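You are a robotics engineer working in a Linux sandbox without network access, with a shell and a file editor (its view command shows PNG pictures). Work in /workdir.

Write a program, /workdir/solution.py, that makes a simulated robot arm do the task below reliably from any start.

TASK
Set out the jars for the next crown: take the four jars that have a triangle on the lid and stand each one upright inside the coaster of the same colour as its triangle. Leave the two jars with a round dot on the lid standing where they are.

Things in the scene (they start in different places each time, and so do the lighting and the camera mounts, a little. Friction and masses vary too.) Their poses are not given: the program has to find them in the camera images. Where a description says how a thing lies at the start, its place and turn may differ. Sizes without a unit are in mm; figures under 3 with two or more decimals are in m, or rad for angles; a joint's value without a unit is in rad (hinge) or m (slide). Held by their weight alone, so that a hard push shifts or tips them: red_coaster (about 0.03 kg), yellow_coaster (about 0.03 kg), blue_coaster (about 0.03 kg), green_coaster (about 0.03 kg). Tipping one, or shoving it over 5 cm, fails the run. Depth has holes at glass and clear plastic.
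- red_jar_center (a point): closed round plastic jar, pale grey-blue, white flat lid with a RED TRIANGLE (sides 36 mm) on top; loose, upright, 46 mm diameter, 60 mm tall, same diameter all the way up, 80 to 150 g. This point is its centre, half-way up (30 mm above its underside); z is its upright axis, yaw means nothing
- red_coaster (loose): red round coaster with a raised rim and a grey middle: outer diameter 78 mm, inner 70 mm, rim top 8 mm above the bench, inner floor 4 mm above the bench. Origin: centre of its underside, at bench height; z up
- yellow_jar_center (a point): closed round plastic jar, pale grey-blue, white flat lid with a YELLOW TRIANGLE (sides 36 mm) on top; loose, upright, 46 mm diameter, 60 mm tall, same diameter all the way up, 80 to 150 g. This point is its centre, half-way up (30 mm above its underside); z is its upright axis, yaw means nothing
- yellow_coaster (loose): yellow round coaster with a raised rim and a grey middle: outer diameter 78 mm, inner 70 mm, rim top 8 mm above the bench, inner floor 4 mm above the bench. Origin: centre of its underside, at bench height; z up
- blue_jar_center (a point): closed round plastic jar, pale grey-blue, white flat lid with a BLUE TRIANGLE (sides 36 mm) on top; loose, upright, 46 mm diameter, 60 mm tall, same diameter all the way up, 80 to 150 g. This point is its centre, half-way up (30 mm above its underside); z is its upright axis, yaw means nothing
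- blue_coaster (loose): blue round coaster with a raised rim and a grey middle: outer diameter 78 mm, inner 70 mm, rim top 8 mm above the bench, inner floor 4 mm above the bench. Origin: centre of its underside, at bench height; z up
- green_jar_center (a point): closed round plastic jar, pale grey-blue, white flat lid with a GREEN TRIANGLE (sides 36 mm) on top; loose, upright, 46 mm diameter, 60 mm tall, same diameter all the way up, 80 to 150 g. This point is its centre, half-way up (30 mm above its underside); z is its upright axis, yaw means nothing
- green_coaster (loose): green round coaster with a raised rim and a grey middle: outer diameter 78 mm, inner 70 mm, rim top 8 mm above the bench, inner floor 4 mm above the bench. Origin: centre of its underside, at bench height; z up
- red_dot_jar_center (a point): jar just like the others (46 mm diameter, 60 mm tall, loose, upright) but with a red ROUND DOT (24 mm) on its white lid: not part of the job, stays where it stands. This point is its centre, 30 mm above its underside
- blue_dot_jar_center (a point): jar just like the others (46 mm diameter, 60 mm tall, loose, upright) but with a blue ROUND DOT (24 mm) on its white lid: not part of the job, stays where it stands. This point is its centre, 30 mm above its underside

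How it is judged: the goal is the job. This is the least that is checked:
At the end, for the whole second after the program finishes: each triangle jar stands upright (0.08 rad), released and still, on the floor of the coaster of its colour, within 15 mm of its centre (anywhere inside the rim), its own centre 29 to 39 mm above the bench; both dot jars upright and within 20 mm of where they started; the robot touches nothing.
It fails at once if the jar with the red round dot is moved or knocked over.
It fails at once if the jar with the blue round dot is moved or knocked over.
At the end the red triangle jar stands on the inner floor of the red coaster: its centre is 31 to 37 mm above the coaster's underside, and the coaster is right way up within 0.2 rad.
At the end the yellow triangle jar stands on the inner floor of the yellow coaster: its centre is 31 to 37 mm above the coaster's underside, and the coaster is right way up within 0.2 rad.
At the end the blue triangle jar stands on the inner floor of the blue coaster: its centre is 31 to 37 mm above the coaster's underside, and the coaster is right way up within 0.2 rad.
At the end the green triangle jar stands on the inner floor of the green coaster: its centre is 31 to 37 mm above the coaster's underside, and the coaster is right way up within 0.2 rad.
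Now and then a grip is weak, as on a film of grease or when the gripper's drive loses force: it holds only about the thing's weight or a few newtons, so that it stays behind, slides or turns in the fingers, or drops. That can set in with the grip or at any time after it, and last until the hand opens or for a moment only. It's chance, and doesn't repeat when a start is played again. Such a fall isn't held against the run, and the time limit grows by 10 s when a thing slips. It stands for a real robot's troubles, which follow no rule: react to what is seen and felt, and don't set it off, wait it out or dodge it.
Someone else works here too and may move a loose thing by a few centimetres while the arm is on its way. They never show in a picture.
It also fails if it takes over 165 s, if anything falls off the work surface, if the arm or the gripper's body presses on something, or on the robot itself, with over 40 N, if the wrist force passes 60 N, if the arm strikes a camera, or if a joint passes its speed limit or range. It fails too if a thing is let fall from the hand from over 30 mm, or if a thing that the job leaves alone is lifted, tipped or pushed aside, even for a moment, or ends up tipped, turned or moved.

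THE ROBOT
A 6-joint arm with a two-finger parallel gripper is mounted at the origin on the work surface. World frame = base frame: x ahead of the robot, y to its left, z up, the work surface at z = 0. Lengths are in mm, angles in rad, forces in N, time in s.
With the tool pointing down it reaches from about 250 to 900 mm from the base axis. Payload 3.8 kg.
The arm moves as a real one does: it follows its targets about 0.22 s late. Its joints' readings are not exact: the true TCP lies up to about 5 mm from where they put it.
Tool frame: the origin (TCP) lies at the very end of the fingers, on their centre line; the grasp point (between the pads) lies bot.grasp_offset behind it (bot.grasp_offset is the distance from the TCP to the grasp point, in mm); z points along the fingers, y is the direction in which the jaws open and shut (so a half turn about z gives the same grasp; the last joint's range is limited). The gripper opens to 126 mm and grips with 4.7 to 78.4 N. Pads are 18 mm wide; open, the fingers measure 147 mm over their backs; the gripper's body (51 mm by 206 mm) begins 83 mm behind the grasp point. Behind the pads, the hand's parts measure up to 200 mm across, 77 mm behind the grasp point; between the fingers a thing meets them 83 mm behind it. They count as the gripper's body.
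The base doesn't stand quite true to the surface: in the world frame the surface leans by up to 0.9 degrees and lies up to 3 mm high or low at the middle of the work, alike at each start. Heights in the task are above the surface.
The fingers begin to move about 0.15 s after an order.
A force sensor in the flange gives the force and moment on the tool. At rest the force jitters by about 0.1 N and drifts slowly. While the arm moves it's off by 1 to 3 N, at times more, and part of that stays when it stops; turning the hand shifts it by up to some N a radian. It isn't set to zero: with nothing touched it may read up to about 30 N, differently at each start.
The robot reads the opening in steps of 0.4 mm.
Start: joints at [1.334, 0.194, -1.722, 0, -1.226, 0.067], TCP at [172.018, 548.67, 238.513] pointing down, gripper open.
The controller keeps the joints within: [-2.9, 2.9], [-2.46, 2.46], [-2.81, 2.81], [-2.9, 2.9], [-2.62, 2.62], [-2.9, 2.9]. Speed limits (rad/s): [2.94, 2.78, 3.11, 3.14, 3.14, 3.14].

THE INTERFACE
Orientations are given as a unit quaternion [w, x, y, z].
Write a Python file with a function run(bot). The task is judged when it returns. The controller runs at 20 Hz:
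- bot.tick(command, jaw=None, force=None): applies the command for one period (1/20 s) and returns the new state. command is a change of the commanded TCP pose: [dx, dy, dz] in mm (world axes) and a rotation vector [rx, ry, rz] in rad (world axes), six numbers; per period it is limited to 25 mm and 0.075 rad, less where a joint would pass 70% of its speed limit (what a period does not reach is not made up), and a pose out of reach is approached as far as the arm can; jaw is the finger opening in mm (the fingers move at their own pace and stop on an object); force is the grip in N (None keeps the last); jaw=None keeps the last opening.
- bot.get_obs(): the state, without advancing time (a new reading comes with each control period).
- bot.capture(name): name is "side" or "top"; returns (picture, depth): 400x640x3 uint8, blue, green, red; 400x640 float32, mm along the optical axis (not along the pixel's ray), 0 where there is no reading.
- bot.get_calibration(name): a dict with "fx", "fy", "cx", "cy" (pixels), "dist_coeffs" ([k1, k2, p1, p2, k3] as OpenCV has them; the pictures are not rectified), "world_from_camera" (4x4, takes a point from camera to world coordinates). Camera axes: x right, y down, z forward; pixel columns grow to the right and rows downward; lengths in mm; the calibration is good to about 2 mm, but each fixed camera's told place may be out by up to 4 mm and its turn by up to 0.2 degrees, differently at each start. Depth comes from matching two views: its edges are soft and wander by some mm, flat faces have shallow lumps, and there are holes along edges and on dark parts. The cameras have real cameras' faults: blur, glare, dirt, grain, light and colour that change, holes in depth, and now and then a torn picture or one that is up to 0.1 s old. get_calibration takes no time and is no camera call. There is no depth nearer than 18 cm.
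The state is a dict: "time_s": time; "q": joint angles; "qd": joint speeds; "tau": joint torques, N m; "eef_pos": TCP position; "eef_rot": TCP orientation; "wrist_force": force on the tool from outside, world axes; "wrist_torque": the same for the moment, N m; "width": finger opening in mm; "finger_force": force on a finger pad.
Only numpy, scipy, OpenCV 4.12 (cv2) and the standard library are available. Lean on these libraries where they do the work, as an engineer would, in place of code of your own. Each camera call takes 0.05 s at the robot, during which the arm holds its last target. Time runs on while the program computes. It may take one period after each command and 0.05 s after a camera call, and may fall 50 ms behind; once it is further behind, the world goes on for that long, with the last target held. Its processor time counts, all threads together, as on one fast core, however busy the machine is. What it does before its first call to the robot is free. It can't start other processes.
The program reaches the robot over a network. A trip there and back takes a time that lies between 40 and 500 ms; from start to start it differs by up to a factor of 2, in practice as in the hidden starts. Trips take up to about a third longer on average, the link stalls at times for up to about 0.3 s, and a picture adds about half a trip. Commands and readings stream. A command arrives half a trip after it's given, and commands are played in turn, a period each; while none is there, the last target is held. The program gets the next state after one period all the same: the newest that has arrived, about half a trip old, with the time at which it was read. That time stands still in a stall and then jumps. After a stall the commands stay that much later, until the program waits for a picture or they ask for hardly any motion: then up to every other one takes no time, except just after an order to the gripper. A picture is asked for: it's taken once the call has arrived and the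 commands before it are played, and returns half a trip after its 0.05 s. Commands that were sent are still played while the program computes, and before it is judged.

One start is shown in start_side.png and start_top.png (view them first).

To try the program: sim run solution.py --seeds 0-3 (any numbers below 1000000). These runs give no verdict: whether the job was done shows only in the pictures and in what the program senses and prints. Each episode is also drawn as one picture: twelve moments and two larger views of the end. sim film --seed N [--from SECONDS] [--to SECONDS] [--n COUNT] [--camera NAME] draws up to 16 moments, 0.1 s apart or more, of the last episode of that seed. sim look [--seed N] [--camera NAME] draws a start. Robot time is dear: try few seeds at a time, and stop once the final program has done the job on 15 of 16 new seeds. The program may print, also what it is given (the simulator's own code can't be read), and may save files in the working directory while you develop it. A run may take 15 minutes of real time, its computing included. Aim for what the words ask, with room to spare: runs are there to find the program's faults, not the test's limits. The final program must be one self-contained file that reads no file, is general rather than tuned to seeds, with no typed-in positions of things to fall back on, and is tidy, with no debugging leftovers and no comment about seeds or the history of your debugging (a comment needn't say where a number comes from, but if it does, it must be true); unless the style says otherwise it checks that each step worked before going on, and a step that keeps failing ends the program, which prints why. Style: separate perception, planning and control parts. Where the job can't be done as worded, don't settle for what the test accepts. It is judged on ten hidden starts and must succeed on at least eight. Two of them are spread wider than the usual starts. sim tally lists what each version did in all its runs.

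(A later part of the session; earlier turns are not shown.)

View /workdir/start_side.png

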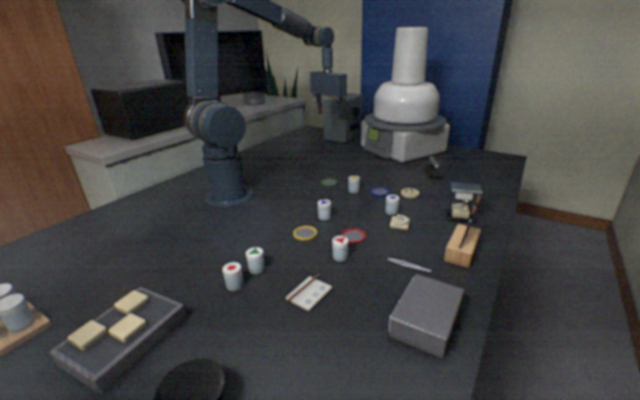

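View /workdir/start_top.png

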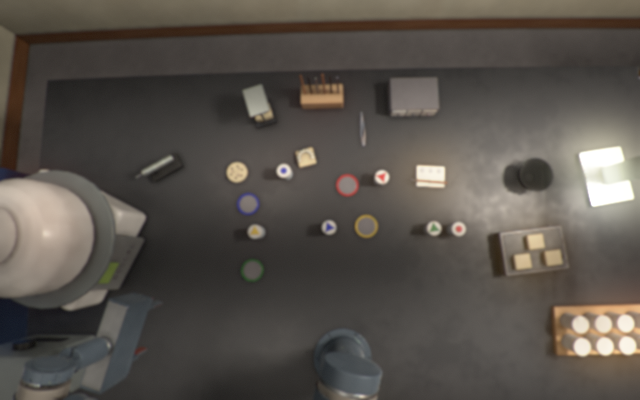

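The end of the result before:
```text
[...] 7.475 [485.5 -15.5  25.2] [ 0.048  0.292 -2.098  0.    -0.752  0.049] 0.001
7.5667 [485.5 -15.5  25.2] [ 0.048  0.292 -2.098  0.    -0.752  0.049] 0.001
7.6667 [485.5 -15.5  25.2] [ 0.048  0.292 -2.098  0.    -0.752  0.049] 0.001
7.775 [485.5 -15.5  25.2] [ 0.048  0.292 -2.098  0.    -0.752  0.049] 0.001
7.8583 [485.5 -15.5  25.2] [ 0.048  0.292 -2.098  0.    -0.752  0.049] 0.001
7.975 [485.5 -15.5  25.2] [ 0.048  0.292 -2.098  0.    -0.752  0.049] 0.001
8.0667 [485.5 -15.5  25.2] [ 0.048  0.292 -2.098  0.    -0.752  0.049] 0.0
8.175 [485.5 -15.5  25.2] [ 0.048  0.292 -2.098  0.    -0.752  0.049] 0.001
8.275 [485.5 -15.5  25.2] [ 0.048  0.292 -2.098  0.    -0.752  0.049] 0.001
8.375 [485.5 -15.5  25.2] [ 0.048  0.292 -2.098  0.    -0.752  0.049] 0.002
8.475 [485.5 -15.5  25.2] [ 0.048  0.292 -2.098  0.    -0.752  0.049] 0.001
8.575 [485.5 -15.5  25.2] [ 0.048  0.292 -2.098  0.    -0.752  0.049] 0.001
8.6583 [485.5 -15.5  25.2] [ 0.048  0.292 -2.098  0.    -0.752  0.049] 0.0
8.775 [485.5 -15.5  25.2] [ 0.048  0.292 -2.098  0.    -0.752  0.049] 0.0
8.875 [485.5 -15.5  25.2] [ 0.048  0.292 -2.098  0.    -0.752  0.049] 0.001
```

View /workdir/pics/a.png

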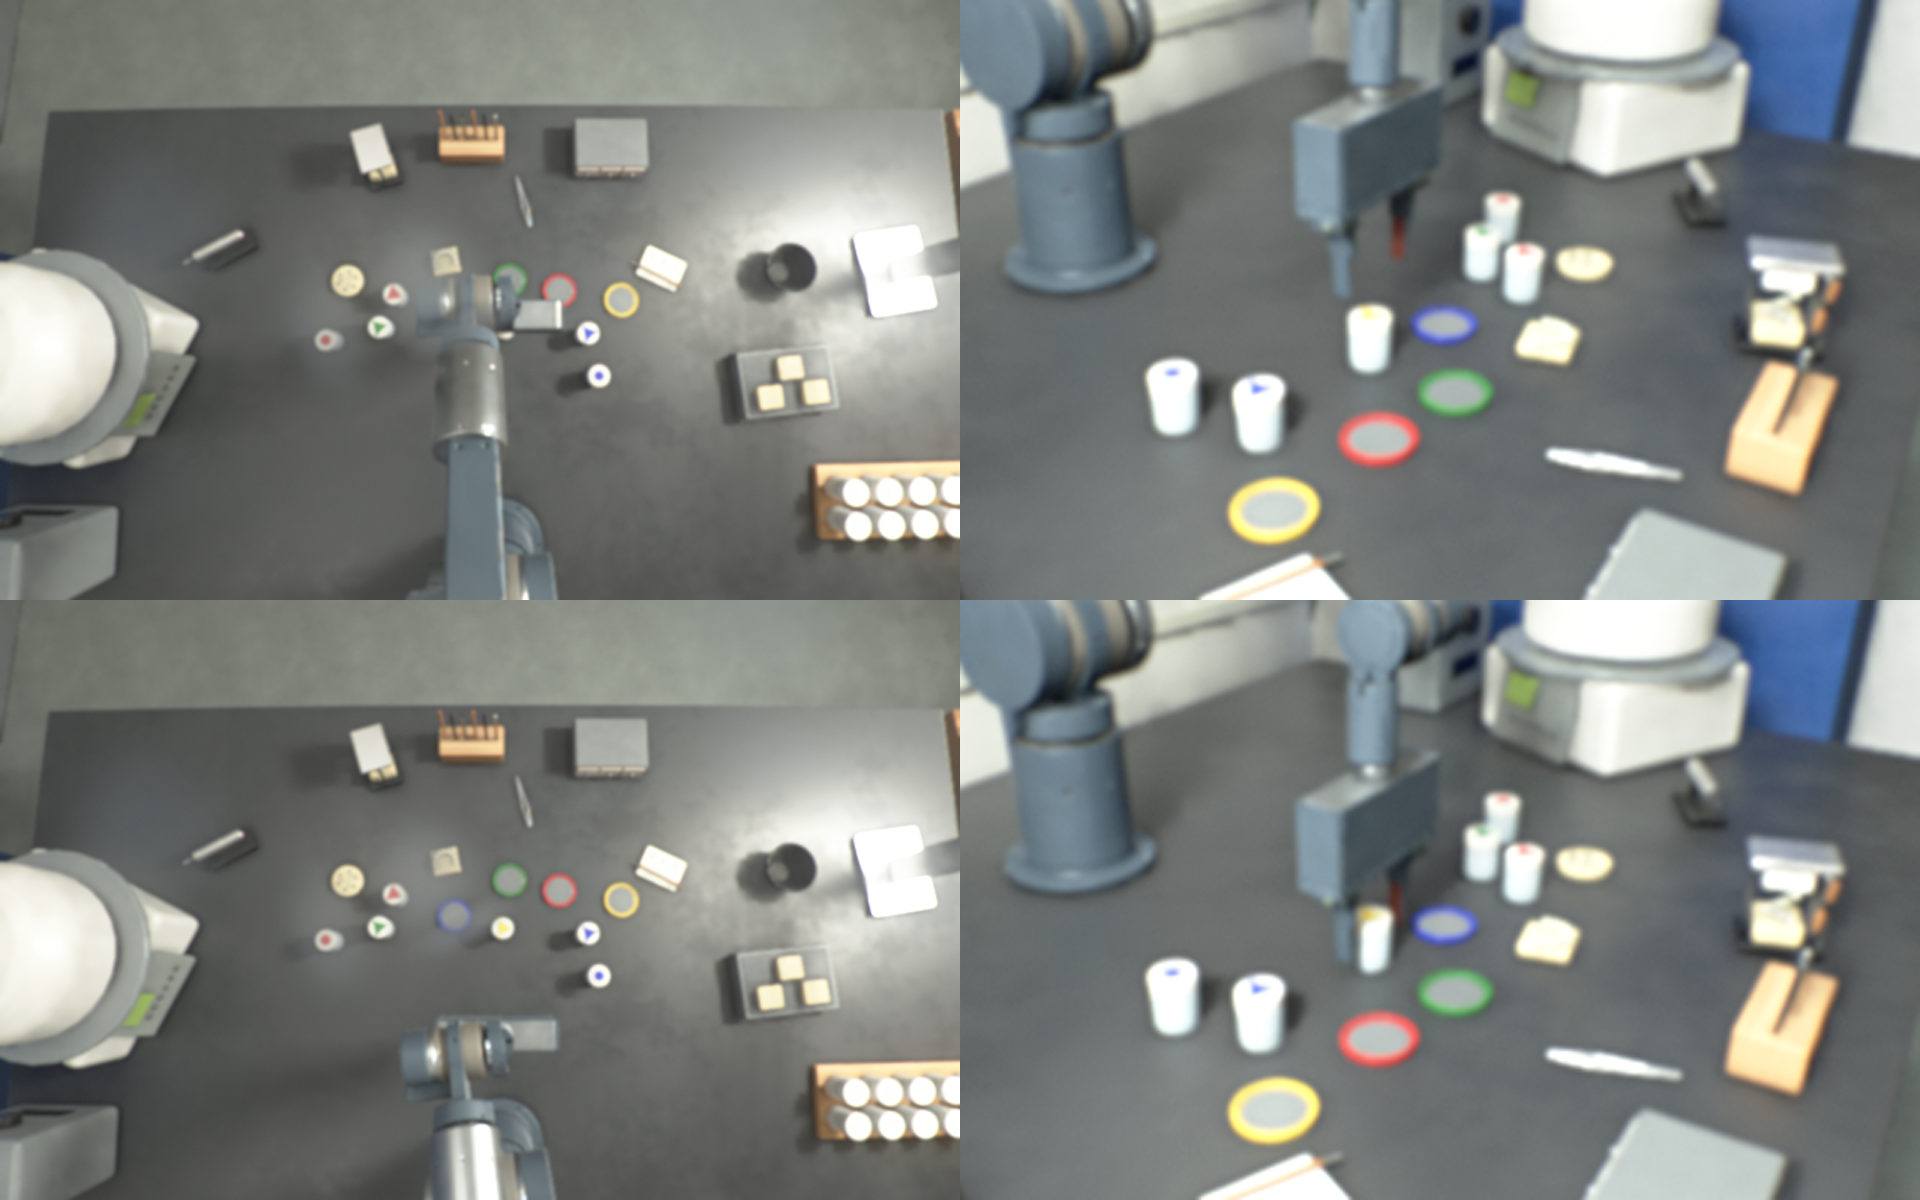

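```bash
cd /workdir; python3 - <<'E'
s=open('p_perc.py').read()
s=s.replace("from scipy.spatial.transform import Rotation, Slerp","from scipy.spatial.transform import Rotation").replace("from dataclasses import dataclass","from collections import Counter\nfrom dataclasses import dataclass")
a=s.index("@dataclass\nclass Scene"); b=s.index("def chroma_of")
s=s[:a]+'''@dataclass
class Scene:
    jars: dict                      # name -> standing Jar
    upset: list                     # jars that lie on their side or stand on their lid
    coasters: dict                  # colour -> xy
    clutter: np.ndarray             # x, y and height above the bench of all else that sticks up
    side_view: tuple                # side picture and its world points

    def all_jars(self):
        return [*self.jars.values(), *self.upset]


'''+s[b:]
s=s.replace('''    def outline(self, xy, radius, bottom, top):
        """Pixel outline of an upright cylinder."""
        ring = xy + radius * unit(np.linspace(0, 2 * np.pi, 24, endpoint=False))
        return cv2.convexHull(np.vstack([self.pixels(ring, bottom), self.pixels(ring, top)]))[:, 0]
''','''    def silhouette(self, xy, radius, top):
        """Mask of the pixels covered by an upright cylinder on the bench."""
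        ring = xy + radius * CIRCLE
        hull = cv2.convexHull(np.vstack([self.pixels(ring, 0), self.pixels(ring, top)]))
        return cv2.fillConvexPoly(np.zeros((400, 640), np.uint8), np.int32(hull * 16), 1, shift=4) > 0
''')
s=s.replace('''def heading(v):''','''CIRCLE = unit(np.linspace(0, 2 * np.pi, 36, endpoint=False))


def heading(v):''')
s=s.replace("unit(np.arange(0, 6.28, 0.2))[None]","CIRCLE[None]")
s=s.replace('''        hidden = np.uint8(self.height > 30)
        for jar in jars:
            outline = self.camera.outline(jar.xy, JAR_RADIUS + 2, COASTER_FLOOR, jar.top)
            cv2.fillConvexPoly(hidden, np.int32(np.round(outline * 16)), 1, shift=4)
''','''        hidden = self.height > 30
        for jar in jars:
            hidden |= self.camera.silhouette(jar.xy, JAR_RADIUS + 1, jar.top)
''')
s=s.replace("JAR_HEIGHT + 1))","JAR_HEIGHT))")
s=s.replace('''        x, y = self.xy[..., 0], self.xy[..., 1]
        self.in_reach = (x > SEARCH_X[0]) & (x < SEARCH_X[1]) & (y > SEARCH_Y[0]) & (y < SEARCH_Y[1])
''','''        radius = distance(self.xy, 0)
        self.in_reach = (radius > REACH[0]) & (radius < REACH[1]) & (self.xy[..., 0] > SEARCH_X[0])
''')
s=s.replace("SEARCH_X, SEARCH_Y = (120.0, 860.0), (-680.0, 680.0)      # the part of the bench within reach","REACH = (230.0, 860.0)\nSEARCH_X, SEARCH_Y = (120.0, 860.0), (-680.0, 680.0)\nFAINT = 0.05                        # chroma below which a lid shows no mark")
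s=s.replace('''        if smooth[peak] < 0.04:     # glare has wiped out the mark
            return Jar(guess, top, np.zeros(2))
''','''        if smooth[peak] < FAINT:
            return Jar(self._fit_lid_edge(guess), top, np.zeros(2))
''')
a=s.index("    def _read_fallen"); b=s.index("    def coasters")
s=s[:a]+'''    def _fit_lid_edge(self, centre):
        """Centre of a blank lid, from the half of its edge that is seen against the bench."""
        rays = unit(heading(centre - self.camera.origin[:2]) + np.linspace(-1.7, 1.7, 35))
        radii = np.arange(14.0, 38.0)
        pixels = self.camera.pixels(centre + rays[:, None] * radii[:, None], JAR_HEIGHT)
        drop = -np.gradient(sample(self.picture, pixels).min(axis=-1), axis=1)
        drop = np.clip(drop - 0.5 * drop.max(axis=1, keepdims=True), 1e-6, None)
        edge = centre + rays * (drop @ radii / drop.sum(axis=1))[:, None]
        return least_squares(lambda c: distance(edge, c[:2]) - c[2], [*centre, JAR_RADIUS],
                             loss="soft_l1").x[:2]

    def _read_fallen(self, guess, top):
        return Jar(guess, top)

'''+s[b:]
s=s.replace('''        if np.linalg.norm(jar.chroma) < 0.04:
            cost[i, j] = 0.9 if colour == "yellow" else 3.0     # the palest mark fades first
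            continue
''','''        if not jar.chroma.any():
            # Glare can wipe out the yellow mark; any other blank jar shows its underside.
            pale = name not in last_seen or np.linalg.norm(last_seen[name].chroma) < 0.25
            cost[i, j] = 0.9 if colour == "yellow" and pale else 3.0
            continue
''')
a=s.index("        side_picture, _ =")
s=s[:a]+'''        side_view = self.side.grab(shots if self.side.plane is None else 1)
        if self.map_pixels is None:
            coarse = self.top.pixels(self.map_xy[::5, ::5], RIM_HEIGHT - 2)
            index = np.float32(np.indices(self.map_xy.shape[:2])[::-1] / 5).transpose(1, 2, 0)
            self.map_pixels = sample(coarse, np.ascontiguousarray(index))

        standing, lying = view.jars()
        jars = name_jars(standing, self.last_seen)
        self.last_seen.update(jars)
        blank = [jar for jar in standing
                 if not jar.chroma.any() and all(jar is not named for named in jars.values())]
        upset = lying + blank if any(colour not in jars for colour in COLOURS) else []
        coasters = view.coasters(self.map_xy, self.map_pixels, jars.values())
        for jar in jars.values():
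            if any(distance(jar.xy, xy) < COASTER_RADIUS for xy in coasters.values()):
                # The lid is higher than was assumed, so it lies nearer the camera along its ray.
                jar.base = COASTER_FLOOR
                jar.xy = jar.xy + (self.top.origin[:2] - jar.xy) * jar.base / (
                    self.top.origin[2] - JAR_HEIGHT)

        solid = view.height > 11
        for jar in [*jars.values(), *upset]:
            solid &= ~self.top.silhouette(jar.xy, jar.radius + 12, jar.top)
        cloud = np.dstack([view.xy, view.height])[solid]
        along = np.clip(cloud[:, :2] @ tcp[:2] / (tcp[:2] @ tcp[:2]), -1, 1)
        off_arm = distance(cloud[:, :2], along[:, None] * tcp[:2])
        robot = ((off_arm < 130) & (cloud[:, 2] > 72)) | (distance(cloud[:, :2], 0) < 200)
        return Scene(jars, upset, coasters, cloud[~robot & (cloud[:, 2] < 300)], side_view)

    def anything_moved(self, scene, things):
        """Whether the side camera sees one of the (xy, radius, top) things off its surveyed place."""
        for _ in range(2):      # a second picture rules out a torn one
            now = self.side.grab(1)
            if not any(self._shifted(scene.side_view, now, *thing) for thing in things):
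                return False
        return True

    def _shifted(self, before, now, xy, radius, top):
        camera, reach = self.side, 8
        mask = ndimage.binary_dilation(camera.silhouette(xy, radius, top), iterations=3)
        rows, cols = np.nonzero(mask)
        if len(rows) == 0:
            return False
        window = np.s_[max(rows.min() - reach, 0):rows.max() + reach + 1,
                       max(cols.min() - reach, 0):cols.max() + reach + 1]
        (old, old_points), (new, new_points) = [(pic[window], pts[window]) for pic, pts in (before, now)]
        old_height, new_height = [p[..., 2] - camera.bench_z(p[..., :2]) for p in (old_points, new_points)]
        in_front = (old_height > 22) & (distance(old_points[..., :2], camera.origin[:2])
                                        < distance(xy, camera.origin[:2]) - radius - 22 * (top > 22))
        covered = ndimage.binary_dilation(in_front | (new_height > 74), iterations=2)
        inner = np.s_[reach:-reach, reach:-reach]
        mask = (mask[window] & ~covered)[inner]
        if mask.sum() < 60:
            self.dbg.append((xy.round(), int(mask.sum())))
            return False
        scores = np.nan_to_num(cv2.matchTemplate(new, old[inner], cv2.TM_CCOEFF_NORMED,
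                                                 mask=np.uint8(mask)))
        unmoved = scores[reach - 1:reach + 2, reach - 1:reach + 2].max()
        self.dbg.append((xy.round(), int(mask.sum()), round(float(scores[reach,reach]),3), round(float(unmoved),3), round(float(scores.max()),3), (np.array(np.unravel_index(scores.argmax(),scores.shape))-reach).tolist()))
        return unmoved < max(0.7, scores.max() - 0.01)
'''
s=s.replace("        self.last_seen = {}\n","        self.last_seen = {}\n        self.dbg = []\n")
s=s.replace('''direction towards the lid
''','''direction towards the lid
    base: float = 0.0               # height of what it stands on

    @property
    def radius(self):
        return JAR_RADIUS if self.axis is None else np.hypot(JAR_RADIUS, JAR_HEIGHT / 2)
''')
open('p_perc.py','w').write(s)
E
cat > p_plan.py <<'E'


# ---------------------------------------------------------------------------------------------
# Planning
# ---------------------------------------------------------------------------------------------

GRIP_HEIGHT = 27.0          # fingertips above a standing jar's underside: it hangs from its upper half
TRAVEL_HEIGHT = 115.0       # fingertips above the bench: a held jar clears the standing ones
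INNER_RADIUS = 280.0        # routes stay this far from the base axis; the arm looks on from here
YAW_RANGE = 2.2             # turn of the hand either way from the arm's heading
RELEASE_OPENING = 70.0
TURN_TILT = np.pi / 4       # a jar is turned over by swinging the hand from one such tilt to the other
SHORT_GRIP = 6.5            # fingertips past the centre of a jar that is being turned over


def hand_rotation(yaw, tilt=0.0):
    """Fingers down with tool x along yaw; tilt swings the fingertips towards that heading."""
    return Rotation.from_euler("xyz", [np.pi, -tilt, yaw])


def obstacles(scene, ignore=None):
    """Points (x, y, height) on top of everything but the ignored jar."""
    points = [scene.clutter]
    for jar in scene.all_jars():
        if jar is not ignore:
            disc = jar.xy + np.vstack([jar.radius * CIRCLE, 0.5 * jar.radius * CIRCLE[::3]])
            points.append(np.c_[disc, np.full(len(disc), jar.top)])
    return np.vstack(points)


def clearance(points, tip, yaw, opening, tilt=0.0):
    """Least distance from the points to the hand as it comes in along its axis to tip."""
    near = points[distance(points[:, :2], tip[:2]) < 260]
    x, y, z = hand_rotation(yaw, tilt).inv().apply(near - tip).T if len(near) else np.zeros((3, 0))
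    jaw = opening / 2
    # Half thickness, inner and outer half span, and start behind the tip: pads, finger roots, body.
    parts = ((11, jaw, jaw + 11, 0), (16, jaw, jaw + 26, 45), (26, 0, 103, 88))
    least = 100.0
    for thickness, inner, outer, start in parts:
        gaps = np.maximum([abs(x) - thickness, np.maximum(inner - abs(y), abs(y) - outer), z + start], 0)
        least = np.linalg.norm(gaps, axis=0).min(initial=least)
    return least


def yaw_choices(xy):
    return np.array([yaw for yaw in np.arange(-20, 21) * np.pi / 16
                     if abs(yaw - heading(xy)) < YAW_RANGE])


def best_opening(points, tip, yaw):
    """(merit, opening) that shares the room fairly between the jar and its neighbours."""
    options = []
    for opening in (66.0, 80.0, 94.0, 108.0):
        outside, inside = clearance(points, tip, yaw, opening), opening / 2 - JAR_RADIUS
        options.append((min(outside, inside) + 0.2 * min(outside, 40), opening))
    return max(options)


def plan_release(points, xy, yaw_now):
    """(merit, yaw) for setting a held jar down at xy."""
    tip = np.r_[xy, GRIP_HEIGHT - 3]
    return max((min(clearance(points, tip, yaw, RELEASE_OPENING), 25) - 4 * abs(yaw - yaw_now), yaw)
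               for yaw in yaw_choices(xy))


def plan_grip(points, jar, target, yaw_now):
    """(yaw, opening) with room at the jar and, with little turning in between, at the target."""
    ends = yaw_choices(target)
    room = np.array([min(clearance(points, np.r_[target, GRIP_HEIGHT - 3], yaw, RELEASE_OPENING), 25)
                     for yaw in ends])
    options = []
    for yaw in yaw_choices(jar.xy):
        merit, opening = best_opening(points, np.r_[jar.xy, jar.base + GRIP_HEIGHT - 3], yaw)
        merit += (room - 4 * abs(ends - yaw)).max() - 1.5 * abs(yaw - yaw_now)
        options.append((merit, yaw, opening))
    return max(options)[1:]


def keep_off_base(path):
    return path * np.maximum(1, INNER_RADIUS / distance(path, 0))[:, None]


def plan_carry(scene, points, start, goal):
    """A smooth route over clear bench, so that a jar that slips out lands flat and on nothing."""
    share = np.linspace(0, 1, 40)[:, None]
    line = start + share * (goal - start)
    sideways = unit(heading(goal - start) + np.pi / 2)
    rims = [xy + COASTER_RADIUS * CIRCLE for xy in scene.coasters.values() if distance(xy, goal) > 30]
    tall = cKDTree(points[points[:, 2] > 40, :2])
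    low = cKDTree(np.vstack([points[:, :2], *rims]))

    def cost(path):
        risk = (10 * np.clip(1 - tall.query(path, distance_upper_bound=70)[0] / 70, 0, 1) ** 2
                + 3 * np.clip(1 - low.query(path, distance_upper_bound=45)[0] / 45, 0, 1)
                + 10 * (distance(path, 0) > 760))
        return distance(path[1:], path[:-1]) @ (1 + risk[1:])

    bends = np.linspace(-1, 1, 9) * min(0.8 * distance(start, goal), 260)
    return min((keep_off_base(line + 3 * share * (1 - share) * ((1 - share) * a + share * b) * sideways)
                for a, b in product(bends, bends)), key=cost)


def plan_turning_spot(scene, points, near):
    """A clear place where the hand can tilt both ways, sideways so that the wrist stays bent."""
    taken = cKDTree(np.vstack([points[:, :2], *(xy + COASTER_RADIUS * CIRCLE
                                                for xy in scene.coasters.values())]))
    options = []
    for radius, azimuth in product(np.arange(330, 600, 30), np.arange(-0.75, 0.76, 0.125)):
        spot = radius * unit(azimuth)
        free = taken.query(spot)[0] - JAR_HEIGHT
        if free > 0:
            room = min(clearance(points, np.r_[spot, 16], azimuth + np.pi / 2, RELEASE_OPENING, tilt)
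                       for tilt in (-TURN_TILT, 0, TURN_TILT))
            options.append((min(room, free + 10, 40) - 0.01 * distance(spot, near), room, tuple(spot)))
    if not options or max(options)[1] < 10:
        raise TaskError("no clear place on the bench to stand a fallen jar up")
    return np.array(max(options)[2])


class HandEye:
    """Kalman estimate of the shift from the arm's coordinates to the top camera's."""

    def __init__(self):
        self.shift, self.covariance = np.zeros(2), 4.0 ** 2 * np.eye(2)

    def learn(self, miss, grip_yaw, release_yaw):
        """Use how far a jar ended up from its aim.

        The jaws centre a jar only across the pads; an error along them is carried to the release.
        """
        gain_of_error = np.eye(2) - np.outer(unit(release_yaw), unit(grip_yaw))
        spread = gain_of_error @ self.covariance @ gain_of_error.T + 1.5 ** 2 * np.eye(2)
        gain = self.covariance @ gain_of_error.T @ np.linalg.inv(spread)
        self.shift = self.shift + gain @ miss
        self.covariance = self.covariance - gain @ gain_of_error @ self.covariance + np.eye(2)
E
cat > p_ctrl.py <<'E'


# ---------------------------------------------------------------------------------------------
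# Control
# ---------------------------------------------------------------------------------------------

PERIOD = 0.05
TURN_SPEED = 1.0            # rad/s
ACCELERATION = 800.0        # mm/s^2
GRIP_FORCE = 12.0           # light, so that a jar pressed down slides in the fingers at a safe force
CONTACT_FORCE = 6.0


class Arm:
    """Streams smooth motions of the TCP position and the hand's (yaw, tilt), and works the jaws."""

    def __init__(self, bot):
        self.bot = bot
        self.state = bot.get_obs()
        self.pos, self.rot = self._reading()
        self.angles = np.array([heading(self.rot.apply([1, 0, 0])), 0.0])

    def _reading(self):
        return (np.array(self.state["eef_pos"], float),
                Rotation.from_quat(self.state["eef_rot"], scalar_first=True))

    @property
    def time(self):
        return self.state["time_s"]

    @property
    def yaw(self):
        return self.angles[0]

    def holding(self):
        return abs(self.state["width"] - 2 * JAR_RADIUS) < 5

    def touch_test(self):
        """A function that tells whether something pushes up on the hand, compared with now."""
        zero = self.state["wrist_force"][2]
        return lambda: self.state["wrist_force"][2] - zero > CONTACT_FORCE

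    def step(self, pos=None, jaw=None):
        """One control period towards pos and the current angles."""
        pos = self.pos if pos is None else np.array(pos, float)
        turn = (hand_rotation(*self.angles) * self.rot.inv()).as_rotvec()
        turn *= min(1, 0.07 / max(np.linalg.norm(turn), 1e-9))
        self.state = self.bot.tick(np.r_[pos - self.pos, turn], jaw=jaw,
                                   force=None if jaw is None else GRIP_FORCE)
        self.pos, self.rot = pos, Rotation.from_rotvec(turn) * self.rot

    def wait(self, seconds, until=lambda: False):
        """Hold still until the condition is met or the readings have advanced by this long."""
        end = self.time + seconds
        while self.time < end and not until():
            self.step()
        return until()

    def follow(self, points, angles=None, speed=400.0, stop=lambda: False):
        """Move along a polyline while turning to angles; False if stop() cut it short."""
        points = np.vstack([self.pos, points])
        first = self.angles
        turn = np.zeros(2) if angles is None else np.subtract(angles, first)
        lengths = np.r_[0, np.cumsum(distance(points[1:], points[:-1]) + 1e-6)]
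        cruise = max(lengths[-1] / speed, np.linalg.norm(turn) / TURN_SPEED,
                     np.sqrt(lengths[-1] / ACCELERATION))
        ramp = max(lengths[-1] / cruise / ACCELERATION, min(np.linalg.norm(turn), 0.3))
        progress = np.cumsum(np.convolve(*(np.ones(int(t / PERIOD) + 1) for t in (cruise, ramp))))
        for share in progress / progress[-1]:
            self.angles = first + share * turn
            self.step([np.interp(share * lengths[-1], lengths, axis) for axis in points.T])
            if stop():
                return False
        return True

    def _arrived(self):
        pos, rot = self._reading()
        return (distance(pos, self.pos) < 3 and (rot * self.rot.inv()).magnitude() < 0.015
                and np.abs(self.state["qd"]).max() < 0.04)

    def settle(self):
        """Wait for the arm to get where it was sent, making up any motion the controller cut."""
        goal = self.pos
        for _ in range(3):
            if self.wait(2.0, self._arrived):
                return
            self.pos, self.rot = self._reading()
            self.follow([goal], speed=100.0)
        raise TaskError(f"the arm does not reach {goal.round()}")

    def open(self, opening):
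        self.step(jaw=opening)
        if not self.wait(3.0, lambda: self.state["width"] > opening - 4):
            raise TaskError("the gripper does not open")

    def close(self):
        """Close gently; True if a jar is then between the fingers."""
        for jaw in np.arange(self.state["width"], 30, -6):
            self.step(jaw=jaw)
        self.step(jaw=20.0)
        self.wait(2.0, lambda: self.state["width"] < 2 * JAR_RADIUS + 2)
        self.wait(0.2)
        return self.holding()
E
cat > p_task.py <<'E'


# ---------------------------------------------------------------------------------------------
# Task
# ---------------------------------------------------------------------------------------------

SEATED = 5.5        # lid this near the coaster's centre; a jar leaning on the rim shows more
MAX_TRIES = 6


class Task:
    def __init__(self, bot):
        self.arm, self.eyes, self.hand_eye = Arm(bot), Perception(bot), HandEye()
        self.tries = Counter()
        self.scene = None

    def say(self, text):
        print(f"{self.arm.time:6.1f} s  {text}")

    def count_try(self, step):
        self.tries[step] += 1
        if self.tries[step] > MAX_TRIES:
            raise TaskError(f"'{step}' failed {MAX_TRIES} times")

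    def at(self, xy, height):
        """The arm's coordinates of a place seen in the top camera."""
        xy = np.asarray(xy)
        return np.concatenate([xy - self.hand_eye.shift, (self.eyes.bench_z(xy) + height)[..., None]], -1)

    def hand_xy(self):
        return self.arm.pos[:2] + self.hand_eye.shift

    def rise(self, speed=200.0):
        self.arm.follow([self.at(self.hand_xy(), TRAVEL_HEIGHT)], (self.arm.yaw, 0), speed)

    def travel(self, xy, yaw):
        """Bring the empty hand over a place."""
        route = self.at(keep_off_base(np.linspace(self.hand_xy(), xy, 30)), TRAVEL_HEIGHT)
        route[:, 2] += np.linspace(self.arm.pos[2] - route[0, 2], 0, len(route))
        route[-1] = self.at(xy, TRAVEL_HEIGHT)
        self.arm.follow(route, (yaw, 0))
        self.arm.settle()

    def carry(self, xy, yaw, jar):
        """Bring the held jar over a place; False if it is lost on the way."""
        route = plan_carry(self.scene, obstacles(self.scene, jar), self.hand_xy(), xy)
        route[-1] = xy
        self.arm.follow(self.at(route, TRAVEL_HEIGHT), (yaw, 0), 280.0, lambda: not self.arm.holding())
        self.arm.settle()
        return self.arm.holding()

    def look_pose(self, azimuth=None):
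        """Place and yaw close to the base, from where the arm hides little of the bench."""
        azimuth = np.clip(heading(self.arm.pos), -0.3, 0.3) if azimuth is None else azimuth
        return INNER_RADIUS * unit(azimuth), np.clip(self.arm.yaw, azimuth - YAW_RANGE, azimuth + YAW_RANGE)

    def look(self, azimuth=None):
        self.travel(*self.look_pose(azimuth))
        self.scene = self.eyes.survey(self.arm.pos)

    def unseen(self):
        """What the last survey failed to account for."""
        jars = [f"{name} jar" for name in COLOURS if name not in self.scene.jars and not self.scene.upset]
        dots = [f"{name} jar" for name in DOT_JARS if name not in self.eyes.last_seen]
        return jars + dots + [f"{name} coaster" for name in COLOURS if name not in self.scene.coasters]

    def complete_survey(self):
        """Look past the arm from other sides until everything is accounted for."""
        for azimuth in (0.0, 0.9, -0.9, 0.0):
            if self.unseen():
                self.say(f"not seen: {', '.join(self.unseen())}; looking again")
                self.look(azimuth)
        if self.unseen():
            raise TaskError(f"cannot find: {', '.join(self.unseen())}")

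    def disturbed(self, xy, things, held=None):
        """Last check before going down at xy: have the things or the jars around them moved?"""
        things = things + [(jar.xy, jar.radius, jar.top) for jar in self.scene.all_jars()
                           if jar is not held and distance(jar.xy, xy) < 130]
        r = self.eyes.anything_moved(self.scene, things)
        self.say(str(self.eyes.dbg)); self.eyes.dbg = []
        return r

    def grip(self, xy, height, yaw, opening):
        """Take the jar at xy with the fingertips at a height; True if it comes up with the hand."""
        arm = self.arm
        arm.step(jaw=opening)
        self.travel(xy, yaw)
        arm.open(opening)
        if self.disturbed(xy, []):
            self.say("something has moved near the jar")
            return False
        gripped = arm.follow([self.at(xy, height)], speed=80.0, stop=arm.touch_test())
        if gripped:
            arm.settle()
            gripped = arm.close()
        if not gripped:
            self.say("missed the jar")
            arm.open(opening)
        self.rise(speed=130.0)
        arm.settle()
        if gripped and not arm.holding():
            self.say("the jar slipped out on lifting")
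        return gripped and arm.holding()

    def lower(self, xy, height, extra):
        """Lower the held jar to where it should touch, and up to extra further until it does."""
        arm = self.arm
        touched = arm.touch_test()

        def done():
            return touched() or not arm.holding()

        if arm.follow([self.at(xy, height + 8)], speed=110.0, stop=done):
            for depth in np.arange(2, extra + 1, 3):
                arm.follow([self.at(xy, height - depth)], speed=25.0, stop=done)
                arm.wait(1.5, lambda: done() or arm.state["eef_pos"][2] < arm.pos[2] + 1)
                if done():
                    break
        self.say(f"lower: touched {touched()} hold {arm.holding()} z {arm.state['eef_pos'][2]-self.at(xy,height)[2]:.1f}")
        return arm.holding()

    def deliver(self, colour):
        """One try at taking a standing jar to its coaster; ends with a fresh survey."""
        jar, target = self.scene.jars[colour], self.scene.coasters[colour]
        grip_yaw, opening = plan_grip(obstacles(self.scene, jar), jar, target, self.arm.yaw)
        self.say(f"plan {colour} {jar.xy.round(1)} -> {target.round(1)} yaw {grip_yaw:.2f} open {opening}")
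        target = None
        if self.grip(jar.xy, jar.base + GRIP_HEIGHT, grip_yaw, opening):
            target = self.place(colour, jar)
        release_yaw = self.arm.yaw
        self.look()
        if target is not None and colour in self.scene.jars:
            miss = self.scene.jars[colour].xy - target
            self.say(f"miss {miss.round(1)} yaws {grip_yaw:.2f} {release_yaw:.2f} coaster moved {(self.scene.coasters.get(colour, 0)-target).round(1)} shift {self.hand_eye.shift.round(1)}")
            if np.linalg.norm(miss) < 15:
                self.hand_eye.learn(miss, grip_yaw, release_yaw)

    def place(self, colour, jar):
        """Stand the held jar in its coaster; returns where it was aimed, or None if it was lost."""
        target = self.scene.coasters[colour]
        for _ in range(3):
            _, yaw = plan_release(obstacles(self.scene, jar), target, self.arm.yaw)
            if not self.carry(target, yaw, jar):
                break
            if not self.disturbed(target, [(target, COASTER_RADIUS, RIM_HEIGHT)], held=jar):
                break
            self.say("something has moved near the coaster")
            if not self.carry(*self.look_pose(), jar):
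                break
            self.scene = self.eyes.survey(self.arm.pos)
            target = self.scene.coasters.get(colour, target)
        else:
            self.carry(target, plan_release(obstacles(self.scene), target, self.arm.yaw)[1], jar)
        if not self.arm.holding():
            self.say(f"the {colour} jar slipped out on the way")
            return None
        kept = self.lower(target, COASTER_FLOOR + GRIP_HEIGHT, extra=8)
        self.arm.open(RELEASE_OPENING)
        self.rise()
        return target if kept else None

    def quarter_turn(self, spot, heights):
        """Grip the jar at spot leaning one way and put it back leaning the other.

        The end of the jar that points along the hand's yaw comes up. heights are those of the
        jar's centre before and after.
        """
        arm, yaw = self.arm, self.arm.yaw

        def tip(height, tilt):
            return self.at(spot, height) + SHORT_GRIP * hand_rotation(yaw, tilt).apply(UP)

        arm.follow([tip(heights[0] + 6, -TURN_TILT)], (yaw, -TURN_TILT), 100.0)
        arm.follow([tip(heights[0], -TURN_TILT)], speed=40.0)
        arm.settle()
        if arm.close():
            arm.follow([tip(52, -TURN_TILT)], speed=100.0)
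            arm.follow([tip(52, TURN_TILT)], (yaw, TURN_TILT))
            arm.settle()
            arm.follow([tip(heights[1], TURN_TILT)], speed=40.0, stop=arm.touch_test())
            arm.wait(1.5, lambda: arm.state["eef_pos"][2] < arm.pos[2] + 1.5)
        turned = arm.holding()
        arm.open(RELEASE_OPENING)
        return turned

    def stand_up(self, jar):
        """Take a lying or upside-down jar to a clear spot and turn it lid up; ends with a survey."""
        points = obstacles(self.scene, jar)
        spot = plan_turning_spot(self.scene, points, jar.xy)
        if jar.axis is None:
            height, turns = GRIP_HEIGHT, [(JAR_HEIGHT / 2, JAR_RADIUS), (JAR_RADIUS, JAR_HEIGHT / 2)]
            yaw, opening = plan_grip(points, jar, spot, self.arm.yaw)
            axis_sign = 1
        else:
            height, turns = JAR_RADIUS - SHORT_GRIP, [(JAR_RADIUS, JAR_HEIGHT / 2)]
            yaw = heading(jar.xy) + wrap(heading(jar.axis) - heading(jar.xy), np.pi)
            _, opening = best_opening(points, np.r_[jar.xy, height], yaw)
            axis_sign = np.sign(unit(yaw) @ jar.axis)
        if self.grip(jar.xy, height, yaw, opening):
            pass
        self.look()

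    def offset(self, colour):
        return distance(self.scene.jars[colour].xy, self.scene.coasters[colour])

    def next_colour(self, pending):
        """The nearest pending jar whose coaster is not taken by another jar."""
        def free(colour):
            return all(distance(jar.xy, self.scene.coasters[colour]) > jar.radius + JAR_RADIUS + 6
                       for jar in self.scene.all_jars() if jar is not self.scene.jars[colour])

        ready = [colour for colour in pending if free(colour)]
        if not ready:
            raise TaskError(f"another jar blocks the coaster of: {', '.join(pending)}")
        return min(ready, key=lambda colour: distance(self.scene.jars[colour].xy, self.hand_xy()))

    def run(self):
        self.scene = self.eyes.survey(self.arm.pos)
        while True:
            self.complete_survey()
            self.say('scene '+' '.join(f"{n}:{j.xy.round().astype(int)}" for n,j in self.scene.jars.items())+' | '+' '.join(f"{v.round().astype(int)}" for v in self.scene.coasters.values()))
            if self.scene.upset:
                raise TaskError(f"upset {self.scene.upset}")
            pending = [colour for colour in COLOURS if self.offset(colour) > SEATED]
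            if not pending:
                break
            colour = self.next_colour(pending)
            self.count_try(f"place the {colour} jar")
            self.deliver(colour)
        self.say("done; jars off their coasters' centres by "
                 + ", ".join(f"{colour} {self.offset(colour):.1f} mm" for colour in COLOURS))


def run(bot):
    task = Task(bot)
    try:
        task.run()
    except TaskError as error:
        task.say(f"stopped: {error}")
E
cat > mk.sh <<'E'
cat p_perc.py p_plan.py p_ctrl.py p_task.py > solution.py
cat solution.py rec.py > dev.py
cat >> dev.py <<'F'
_run=run
def run(bot):
    b=Rec(bot)
    try: _run(b)
    finally: b.save()
F
E
sh mk.sh; python3 off.py | head -6; sim run dev.py --seeds 0-3
```

```text
seed 0: ran (62.52 s, 1.8 s of it while the program computed)
  peaks (forces smoothed over 0.04 s; joint_speed as a share of its limit): {'wrist_N': 25.76, 'joint_speed': 0.31}
  printed:
       0.0 s  scene red:[564 236] yellow:[485 -14] blue:[ 473 -203] green:[489 267] red dot:[460 386] blue dot:[ 378 -224] | [ 579 -147] [ 556 -293] [520 102] [605 -29]
       0.0 s  plan green [489.3 267.3] -> [604.6 -28.7] yaw -0.59 open 108.0
       4.5 s  [(array([564., 236.]), 421, 1.0, 1.0, 1.0, [0, 0]), (array([489., 267.]), 368, 0.999, 0.999, 0.999, [0, 0]), (array([460., 386.]), 252, 0.997, 0.997, 0.997, [0, 0])]
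      10.8 s  [(array([605., -29.]), 502, 0.998, 0.998, 0.998, [0, 0]), (array([485., -14.]), 512, 1.0, 1.0, 1.0, [0, 0])]
      12.6 s  lower: touched True hold True z 1.2
      15.7 s  miss [0.9 3.6] yaws -0.59 -0.59 coaster moved [0.9 0. ] shift [0. 0.]
      15.7 s  scene red:[564 236] yellow:[485 -14] blue:[ 473 -203] green:[605 -25] red dot:[460 386] blue dot:[ 378 -224] | [ 579 -147] [ 556 -293] [520 102] [605 -29]
      15.7 s  plan yellow [485.1 -14.5] -> [ 555.7 -292.7] yaw -0.59 open 108.0
      18.7 s  [(array([485., -14.]), 512, 0.999, 0.999, 0.999, [0, 0]), (array([605., -25.]), 586, 1.0, 1.0, 1.0, [0, 0])]
      25.1 s  [(array([ 556., -293.]), 758, 0.999, 0.999, 0.999, [0, 0]), (array([ 473., -203.]), 127, 0.87, 0.884, 0.884, [1, 0])]
      27.1 s  lower: touched True hold True z 0.9
      30.5 s  miss [1.2 1.7] yaws -0.59 -0.59 coaster moved [ 0.5 -0.7] shift [1.7 2.5]
      30.5 s  scene red:[564 236] yellow:[ 557 -291] blue:[ 473 -203] green:[605 -25] red dot:[460 386] blue dot:[ 378 -224] | [ 579 -147] [ 556 -293] [520 102] [605 -29]
      30.5 s  plan blue [ 472.6 -203.3] -> [520.1 102.1] yaw -0.39 open 108.0
      33.6 s  [(array([ 557., -291.]), 765, 0.999, 0.999, 0.999, [0, 0]), (array([ 473., -203.]), 508, 0.999, 0.999, 0.999, [0, 0]), (array([ 378., -224.]), 605, 1.0, 1.0, 1.0, [0, 0])]
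      40.0 s  [(array([520., 102.]), 321, 0.998, 0.998, 0.998, [0, 0])]
      41.8 s  lower: touched True hold True z 0.5
      44.7 s  miss [-0.  -2.6] yaws -0.39 -0.39 coaster moved [1.3 0.4] shift [2.3 3.5]
      44.7 s  scene red:[564 236] yellow:[ 557 -291] blue:[520  99] green:[605 -25] red dot:[460 386] blue dot:[ 378 -224] | [ 579 -147] [ 556 -294] [521 102] [605 -29]
      44.7 s  plan red [563.8 235.6] -> [ 579.  -146.7] yaw -0.98 open 108.0
      48.1 s  [(array([564., 236.]), 425, 0.999, 0.999, 0.999, [0, 0])]
      55.2 s  [(array([ 579., -147.]), 596, 0.999, 0.999, 0.999, [0, 0]), (array([605., -25.]), 579, 0.974, 0.974, 0.974, [0, 0])]
      57.0 s  lower: touched True hold True z 1.4
      60.0 s  miss [-1.7  0.9] yaws -0.98 -0.98 coaster moved [ 0.8 -0.5] shift [3.1 1.7]
      60.0 s  scene red:[ 577 -146] yellow:[ 557 -291] blue:[520  99] green:[605 -25] red dot:[460 386] blue dot:[ 378 -224] | [ 580 -147] [ 556 -293] [521 103] [605 -29]
      60.0 s  done; jars off their coasters' centres by red 2.8 mm, yellow 2.4 mm, blue 3.3 mm, green 3.7 mm
    saved 376434
seed 1: stopped at 105.72 s: the program stopped with an error, or used up its computing time (105.72 s, 3.05 s of it while the program computed)
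  peaks (forces smoothed over 0.04 s; joint_speed as a share of its limit): {'wrist_N': 27.38, 'joint_speed': 0.44}
  printed:
    Traceback (most recent call last):
      File "/workdir/dev.py", line 871, in run
        finally: b.save()
                 ~~~~~~^^
      File "/workdir/dev.py", line 866, in save
        pickle.dump(dict(log=s.log,caps=s.caps,cal=s.cal),open('/workdir/runs/%s.pkl'%k,'wb'));print('saved',k)
        ~~~~~~~~~~~^^^^^^^^^^^^^^^^^^^^^^^^^^^^^^^^^^^^^^^^^^^^^^^^^^^^^^^^^^^^^^^^^^^^^^^^^^^
    OSError: [Errno 27] File too large
       0.0 s  scene red:[530 -13] yellow:[451 296] blue:[529 120] green:[ 407 -465] red dot:[410 383] blue dot:[703 -94] | [426  12] [ 371 -324] [ 524 -146] [583 259]
       0.0 s  plan yellow [451.4 295.6] -> [ 371.4 -323.9] yaw 1.37 open 108.0
       4.8 s  [(array([451., 296.]), 376, 0.976, 0.976, 0.976, [0, 0]), (array([410., 383.]), 197, 0.976, 0.976, 0.976, [0, 0])]
      12.7 s  [(array([ 371., -324.]), 670, 0.989, 0.989, 0.989, [0, 0])]
      14.6 s  lower: touched True hold True z 1.9
      17.6 s  miss [-4.   4.7] yaws 1.37 1.37 coaster moved [-0.4 -0.3] shift [0. 0.]
      17.6 s  scene red:[530 -13] yellow:[ 367 -319] blue:[529 120] green:[ 407 -465] red dot:[410 383] blue dot:[703 -94] | [426  12] [ 371 -324] [ 524 -146] [583 259]
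      17.6 s  plan yellow [ 367.4 -319.2] -> [ 371.  -324.2] yaw 1.37 open 108.0
      21.1 s  [(array([ 367., -319.]), 713, 0.983, 0.983, 0.983, [0, 0])]
      26.3 s  [(array([ 371., -324.]), 670, 0.682, 0.682, 0.682, [0, 0]), (array([ 371., -324.]), 670, 0.677, 0.677, 0.677, [0, 0])]
      26.3 s  something has moved near the coaster
      32.5 s  [(array([ 370., -323.]), 675, 0.983, 0.983, 0.983, [0, 0])]
      34.5 s  lower: touched True hold True z 1.0
      37.5 s  miss [-7.6  4.7] yaws 1.37 0.59 coaster moved [-0.5 -0.4] shift [-4.2  0.8]
      37.5 s  scene red:[530 -13] yellow:[ 363 -318] blue:[528 120] green:[ 407 -465] red dot:[410 383] blue dot:[702 -94] | [426  12] [ 370 -323] [ 524 -146] [583 259]
      37.5 s  plan yellow [ 362.9 -318.4] -> [ 370.  -323.5] yaw 1.18 open 108.0
      41.2 s  [(array([ 363., -318.]), 660, 0.99, 0.99, 0.99, [0, 0])]
      46.4 s  [(array([ 370., -323.]), 675, 0.653, 0.661, 0.661, [-1, 0]), (array([ 370., -323.]), 675, 0.654, 0.657, 0.657, [-1, 0])]
      46.4 s  something has moved near the coaster
      52.9 s  [(array([ 368., -321.]), 665, 0.981, 0.981, 0.981, [0, 0])]
      54.8 s  lower: touched True hold True z 2.9
      57.8 s  miss [-0.3 -0.5] yaws 1.18 1.18 coaster moved [ 0.4 -0.7] shift [-4.2  8.9]
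      57.8 s  scene red:[530 -13] yellow:[ 367 -322] blue:[529 120] green:[ 407 -465] red dot:[410 383] blue dot:[702 -94] | [426  12] [ 368 -322] [ 524 -146] [583 259]
      57.8 s  plan red [529.8 -13.2] -> [426.3  12. ] yaw 0.79 open 108.0
      61.3 s  [(array([530., -13.]), 517, 0.958, 0.958, 0.958, [0, 0])]
      67.2 s  [(array([426.,  12.]), 424, 0.971, 0.971, 0.971, [0, 0])]
      69.1 s  lower: touched True hold True z 1.0
      71.8 s  miss [-1.1  0.9] yaws 0.79 0.79 coaster moved [0.1 0. ] shift [-4.3  8.9]
      71.8 s  scene red:[425  13] yellow:[ 367 -322] blue:[528 120] green:[ 407 -465] red dot:[410 383] blue dot:[703 -94] | [426  12] [ 368 -322] [ 524 -146] [583 259]
      71.8 s  plan blue [528.3 120. ] -> [ 523.5 -146.2] yaw 0.79 open 108.0
      75.2 s  [(array([528., 120.]), 462, 0.919, 0.919, 0.919, [0, 0])]
      81.7 s  [(array([ 524., -146.]), 583, 0.989, 0.989, 0.989, [0, 0])]
      83.6 s  lower: touched True hold True z 5.9
      86.6 s  miss [1.5 1.9] yaws 0.79 0.79 coaster moved [ 1.9 -1.1] shift [-4.5  9.8]
      86.6 s  scene red:[425  13] yellow:[ 367 -322] blue:[ 525 -144] green:[ 407 -465] red dot:[410 383] blue dot:[702 -94] | [426  12] [ 368 -322] [ 525 -147] [583 259]
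      86.6 s  plan green [ 407.5 -465.3] -> [582.9 258.7] yaw 0.98 open 108.0
      90.6 s  [(array([ 407., -465.]), 758, 0.99, 0.99, 0.99, [0, 0])]
      98.9 s  [(array([583., 259.]), 366, 0.996, 0.996, 0.996, [0, 0])]
     101.0 s  lower: touched True hold True z -0.3
     104.3 s  miss [-3.1 -3.1] yaws 0.98 0.98 coaster moved [0.6 0.7] shift [-4.6  9.9]
     104.3 s  scene red:[425  13] yellow:[ 368 -322] blue:[ 525 -144] green:[580 256] red dot:[410 383] blue dot:[703 -94] | [426  12] [ 368 -322] [ 525 -147] [584 259]
     104.3 s  done; jars off their coasters' centres by red 1.4 mm, yellow 0.7 mm, blue 3.0 mm, green 5.2 mm
seed 2: ran (89.08 s, 2.25 s of it while the program computed)
  peaks (forces smoothed over 0.04 s; joint_speed as a share of its limit): {'wrist_N': 25.83, 'joint_speed': 0.42}; upsets: ['red_jar was moved 19 mm at 48.5 s']
  printed:
       0.0 s  scene red:[ 350 -411] yellow:[421  74] blue:[ 580 -143] green:[606 125] red dot:[ 519 -216] blue dot:[470 337] | [ 421 -287] [539 -59] [638 302] [378 349]
       0.0 s  plan yellow [420.9  74. ] -> [539.3 -58.8] yaw 1.18 open 108.0
       4.5 s  [(array([421.,  74.]), 438, 1.0, 1.0, 1.0, [0, 0])]
      10.3 s  [(array([539., -59.]), 306, 0.999, 0.999, 0.999, [0, 0]), (array([ 580., -143.]), 599, 0.999, 0.999, 0.999, [0, 0])]
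      12.3 s  lower: touched True hold True z 0.3
      15.2 s  miss [-0.5  2. ] yaws 1.18 1.18 coaster moved [ 0.7 -0.4] shift [0. 0.]
      15.2 s  scene red:[ 350 -411] yellow:[539 -57] blue:[ 579 -143] green:[606 125] red dot:[ 519 -216] blue dot:[470 337] | [ 421 -287] [540 -59] [638 302] [378 349]
      15.2 s  plan blue [ 579.5 -143.2] -> [638.2 302. ] yaw 1.37 open 108.0
      18.4 s  [(array([539., -57.]), 415, 0.994, 0.994, 0.994, [0, 0]), (array([ 579., -143.]), 595, 1.0, 1.0, 1.0, [0, 0]), (array([ 519., -216.]), 629, 0.999, 0.999, 0.999, [0, 0])]
      25.5 s  [(array([638., 302.]), 371, 0.998, 0.998, 0.998, [0, 0])]
      27.5 s  lower: touched True hold True z 0.1
      30.9 s  miss [-0.3 -4.8] yaws 1.37 1.37 coaster moved [0.6 0.4] shift [-1.   0.4]
      30.9 s  scene red:[ 350 -411] yellow:[539 -57] blue:[638 297] green:[605 125] red dot:[ 519 -216] blue dot:[470 337] | [ 421 -287] [540 -59] [639 302] [378 349]
      30.9 s  plan green [605.2 125. ] -> [378.3 349.1] yaw 2.36 open 108.0
      34.3 s  [(array([605., 125.]), 468, 0.999, 0.999, 0.999, [0, 0])]
      40.9 s  [(array([378., 349.]), 298, 0.964, 0.964, 0.964, [0, 0]), (array([470., 337.]), 385, 0.999, 0.999, 0.999, [0, 0])]
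      42.7 s  lower: touched True hold True z 1.5
      45.8 s  miss [ 2.9 -3.7] yaws 2.36 2.36 coaster moved [0.4 0.5] shift [-0.5  0.6]
      45.8 s  scene red:[ 350 -411] yellow:[539 -57] blue:[638 297] green:[381 345] red dot:[ 519 -216] blue dot:[470 337] | [ 421 -287] [540 -59] [639 302] [379 350]
      45.8 s  plan red [ 350.5 -411.3] -> [ 421.  -287.3] yaw 1.18 open 108.0
      49.4 s  [(array([ 350., -411.]), 719, 0.62, 0.773, 0.983, [4, 1]), (array([ 350., -411.]), 718, 0.619, 0.773, 0.983, [4, 1])]
      49.4 s  something has moved near the jar
      51.8 s  scene red:[ 367 -421] yellow:[539 -57] blue:[638 297] green:[381 345] red dot:[ 519 -216] blue dot:[470 337] | [ 421 -287] [540 -59] [639 303] [378 349]
      51.8 s  plan red [ 366.8 -420.6] -> [ 420.9 -287.4] yaw 1.18 open 108.0
      55.2 s  [(array([ 367., -421.]), 736, 0.999, 0.999, 0.999, [0, 0])]
      61.1 s  [(array([ 421., -287.]), 664, 0.999, 0.999, 0.999, [0, 0]), (array([ 519., -216.]), 623, 0.998, 0.998, 0.998, [0, 0])]
      62.9 s  lower: touched True hold True z 0.9
      65.8 s  miss [-0.4 -1.3] yaws 1.18 1.18 coaster moved [ 0.3 -1.4] shift [-0.7  0.1]
      65.8 s  scene red:[ 421 -289] yellow:[539 -56] blue:[638 297] green:[382 345] red dot:[ 519 -216] blue dot:[470 337] | [ 421 -289] [540 -59] [639 302] [379 350]
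      65.8 s  plan blue [637.9 297. ] -> [639.1 302.4] yaw 1.57 open 108.0
      69.4 s  [(array([638., 297.]), 438, 0.999, 0.999, 0.999, [0, 0])]
      74.5 s  [(array([639., 302.]), 371, 0.633, 0.719, 0.732, [2, 1]), (array([639., 302.]), 371, 0.633, 0.717, 0.73, [2, 1])]
      74.5 s  something has moved near the coaster
      81.3 s  [(array([638., 302.]), 372, 0.998, 0.998, 0.998, [0, 0])]
      83.2 s  lower: touched True hold True z 0.3
      86.6 s  miss [0.5 0.1] yaws 1.57 1.57 coaster moved [0.7 0.4] shift [-0.7  0.1]
      86.6 s  scene red:[ 421 -289] yellow:[539 -56] blue:[639 302] green:[381 346] red dot:[ 519 -216] blue dot:[470 337] | [ 421 -289] [540 -59] [639 303] [378 350]
      86.6 s  done; jars off their coasters' centres by red 0.5 mm, yellow 2.8 mm, blue 0.4 mm, green 4.8 mm
    saved 370727
seed 3: ran (70.11 s, 1.83 s of it while the program computed)
  peaks (forces smoothed over 0.04 s; joint_speed as a share of its limit): {'wrist_N': 24.57, 'joint_speed': 0.3}; upsets: ['red_jar was moved 25 mm at 2.8 s']
  printed:
       0.0 s  scene red:[446 163] yellow:[518 229] blue:[ 608 -124] green:[437 -54] red dot:[ 720 -148] blue dot:[ 437 -379] | [ 487 -193] [503 321] [ 378 -235] [633  82]
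       0.0 s  plan yellow [517.6 228.9] -> [503.5 320.5] yaw 1.18 open 108.0
       3.8 s  [(array([446., 163.]), 428, 0.825, 0.917, 0.994, [-3, 0]), (array([446., 163.]), 428, 0.826, 0.917, 0.994, [-3, 0])]
       3.8 s  something has moved near the jar
       6.1 s  scene red:[433 185] yellow:[518 229] blue:[ 608 -124] green:[437 -54] red dot:[ 720 -148] blue dot:[ 437 -379] | [ 487 -193] [503 321] [ 378 -235] [633  82]
       6.1 s  plan red [433.  184.6] -> [ 487.2 -193.3] yaw 0.98 open 108.0
       8.9 s  [(array([433., 185.]), 417, 0.999, 0.999, 0.999, [0, 0]), (array([518., 229.]), 430, 0.998, 0.998, 0.998, [0, 0])]
      15.7 s  [(array([ 487., -193.]), 618, 0.997, 0.997, 0.997, [0, 0])]
      17.6 s  lower: touched True hold True z -0.1
      20.3 s  miss [-0.6  3.1] yaws 0.98 0.98 coaster moved [ 0.4 -0.6] shift [0. 0.]
      20.3 s  scene red:[ 487 -190] yellow:[518 229] blue:[ 608 -124] green:[437 -54] red dot:[ 720 -148] blue dot:[ 437 -379] | [ 488 -194] [504 321] [ 378 -235] [633  82]
      20.3 s  plan green [437.2 -53.9] -> [633.2  81.9] yaw 0.98 open 108.0
      23.0 s  [(array([437., -54.]), 502, 0.999, 0.999, 0.999, [0, 0])]
      29.0 s  [(array([633.,  82.]), 474, 0.996, 0.996, 0.996, [0, 0])]
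      30.8 s  lower: touched True hold True z 0.6
      33.9 s  miss [ 0.7 -0.1] yaws 0.98 0.98 coaster moved [ 0.4 -0.1] shift [-1.6  1.1]
      33.9 s  scene red:[ 487 -190] yellow:[518 229] blue:[ 608 -124] green:[634  82] red dot:[ 720 -148] blue dot:[ 437 -379] | [ 488 -194] [503 321] [ 378 -235] [634  82]
      33.9 s  plan yellow [517.6 228.9] -> [503.5 320.5] yaw 0.98 open 108.0
      37.0 s  [(array([518., 229.]), 421, 0.998, 0.998, 0.998, [0, 0])]
      42.5 s  [(array([503., 321.]), 185, 0.549, 0.612, 0.623, [1, 2]), (array([503., 321.]), 185, 0.547, 0.61, 0.626, [1, 2])]
      42.5 s  something has moved near the coaster
      48.1 s  [(array([504., 320.]), 334, 0.997, 0.997, 0.997, [0, 0])]
      49.9 s  lower: touched True hold True z 1.0
      53.0 s  miss [ 0.1 -0.1] yaws 0.98 0.98 coaster moved [0.2 0. ] shift [-1.3  0.9]
      53.0 s  scene red:[ 487 -190] yellow:[504 320] blue:[ 608 -124] green:[634  82] red dot:[ 720 -148] blue dot:[ 437 -379] | [ 488 -194] [504 320] [ 378 -235] [634  82]
      53.0 s  plan blue [ 608.2 -124.2] -> [ 377.9 -235.1] yaw -0.79 open 108.0
      56.8 s  [(array([ 608., -124.]), 644, 0.994, 0.994, 0.994, [0, 0]), (array([ 720., -148.]), 712, 1.0, 1.0, 1.0, [0, 0])]
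      63.2 s  [(array([ 378., -235.]), 599, 0.999, 0.999, 0.999, [0, 0]), (array([ 487., -190.]), 663, 0.998, 0.998, 0.998, [0, 0])]
      65.0 s  lower: touched True hold True z 1.3
      67.7 s  miss [-1.3 -0.1] yaws -0.79 -0.79 coaster moved [-0.  -0.9] shift [-1.2  0.8]
      67.7 s  scene red:[ 487 -190] yellow:[504 320] blue:[ 377 -235] green:[634  82] red dot:[ 720 -148] blue dot:[ 437 -379] | [ 488 -194] [504 320] [ 378 -236] [634  82]
      67.7 s  done; jars off their coasters' centres by red 3.8 mm, yellow 0.2 mm, blue 1.5 mm, green 0.2 mm
    saved 383971
seed 0 drawn, picture: /workdir/pics/film_13_0.png
seed 1 drawn, picture: /workdir/pics/film_13_1.png
seed 2 drawn, picture: /workdir/pics/film_13_2.png
seed 3 drawn, picture: /workdir/pics/film_13_3.png
4 run
Traceback (most recent call last):
  File "/workdir/off.py", line 11, in <module>
    print(f,round(t,2),[(j.xy.round(),j.top) for j in s.fallen])
                                                      ^^^^^^^^
AttributeError: 'Scene' object has no attribute 'fallen'
```

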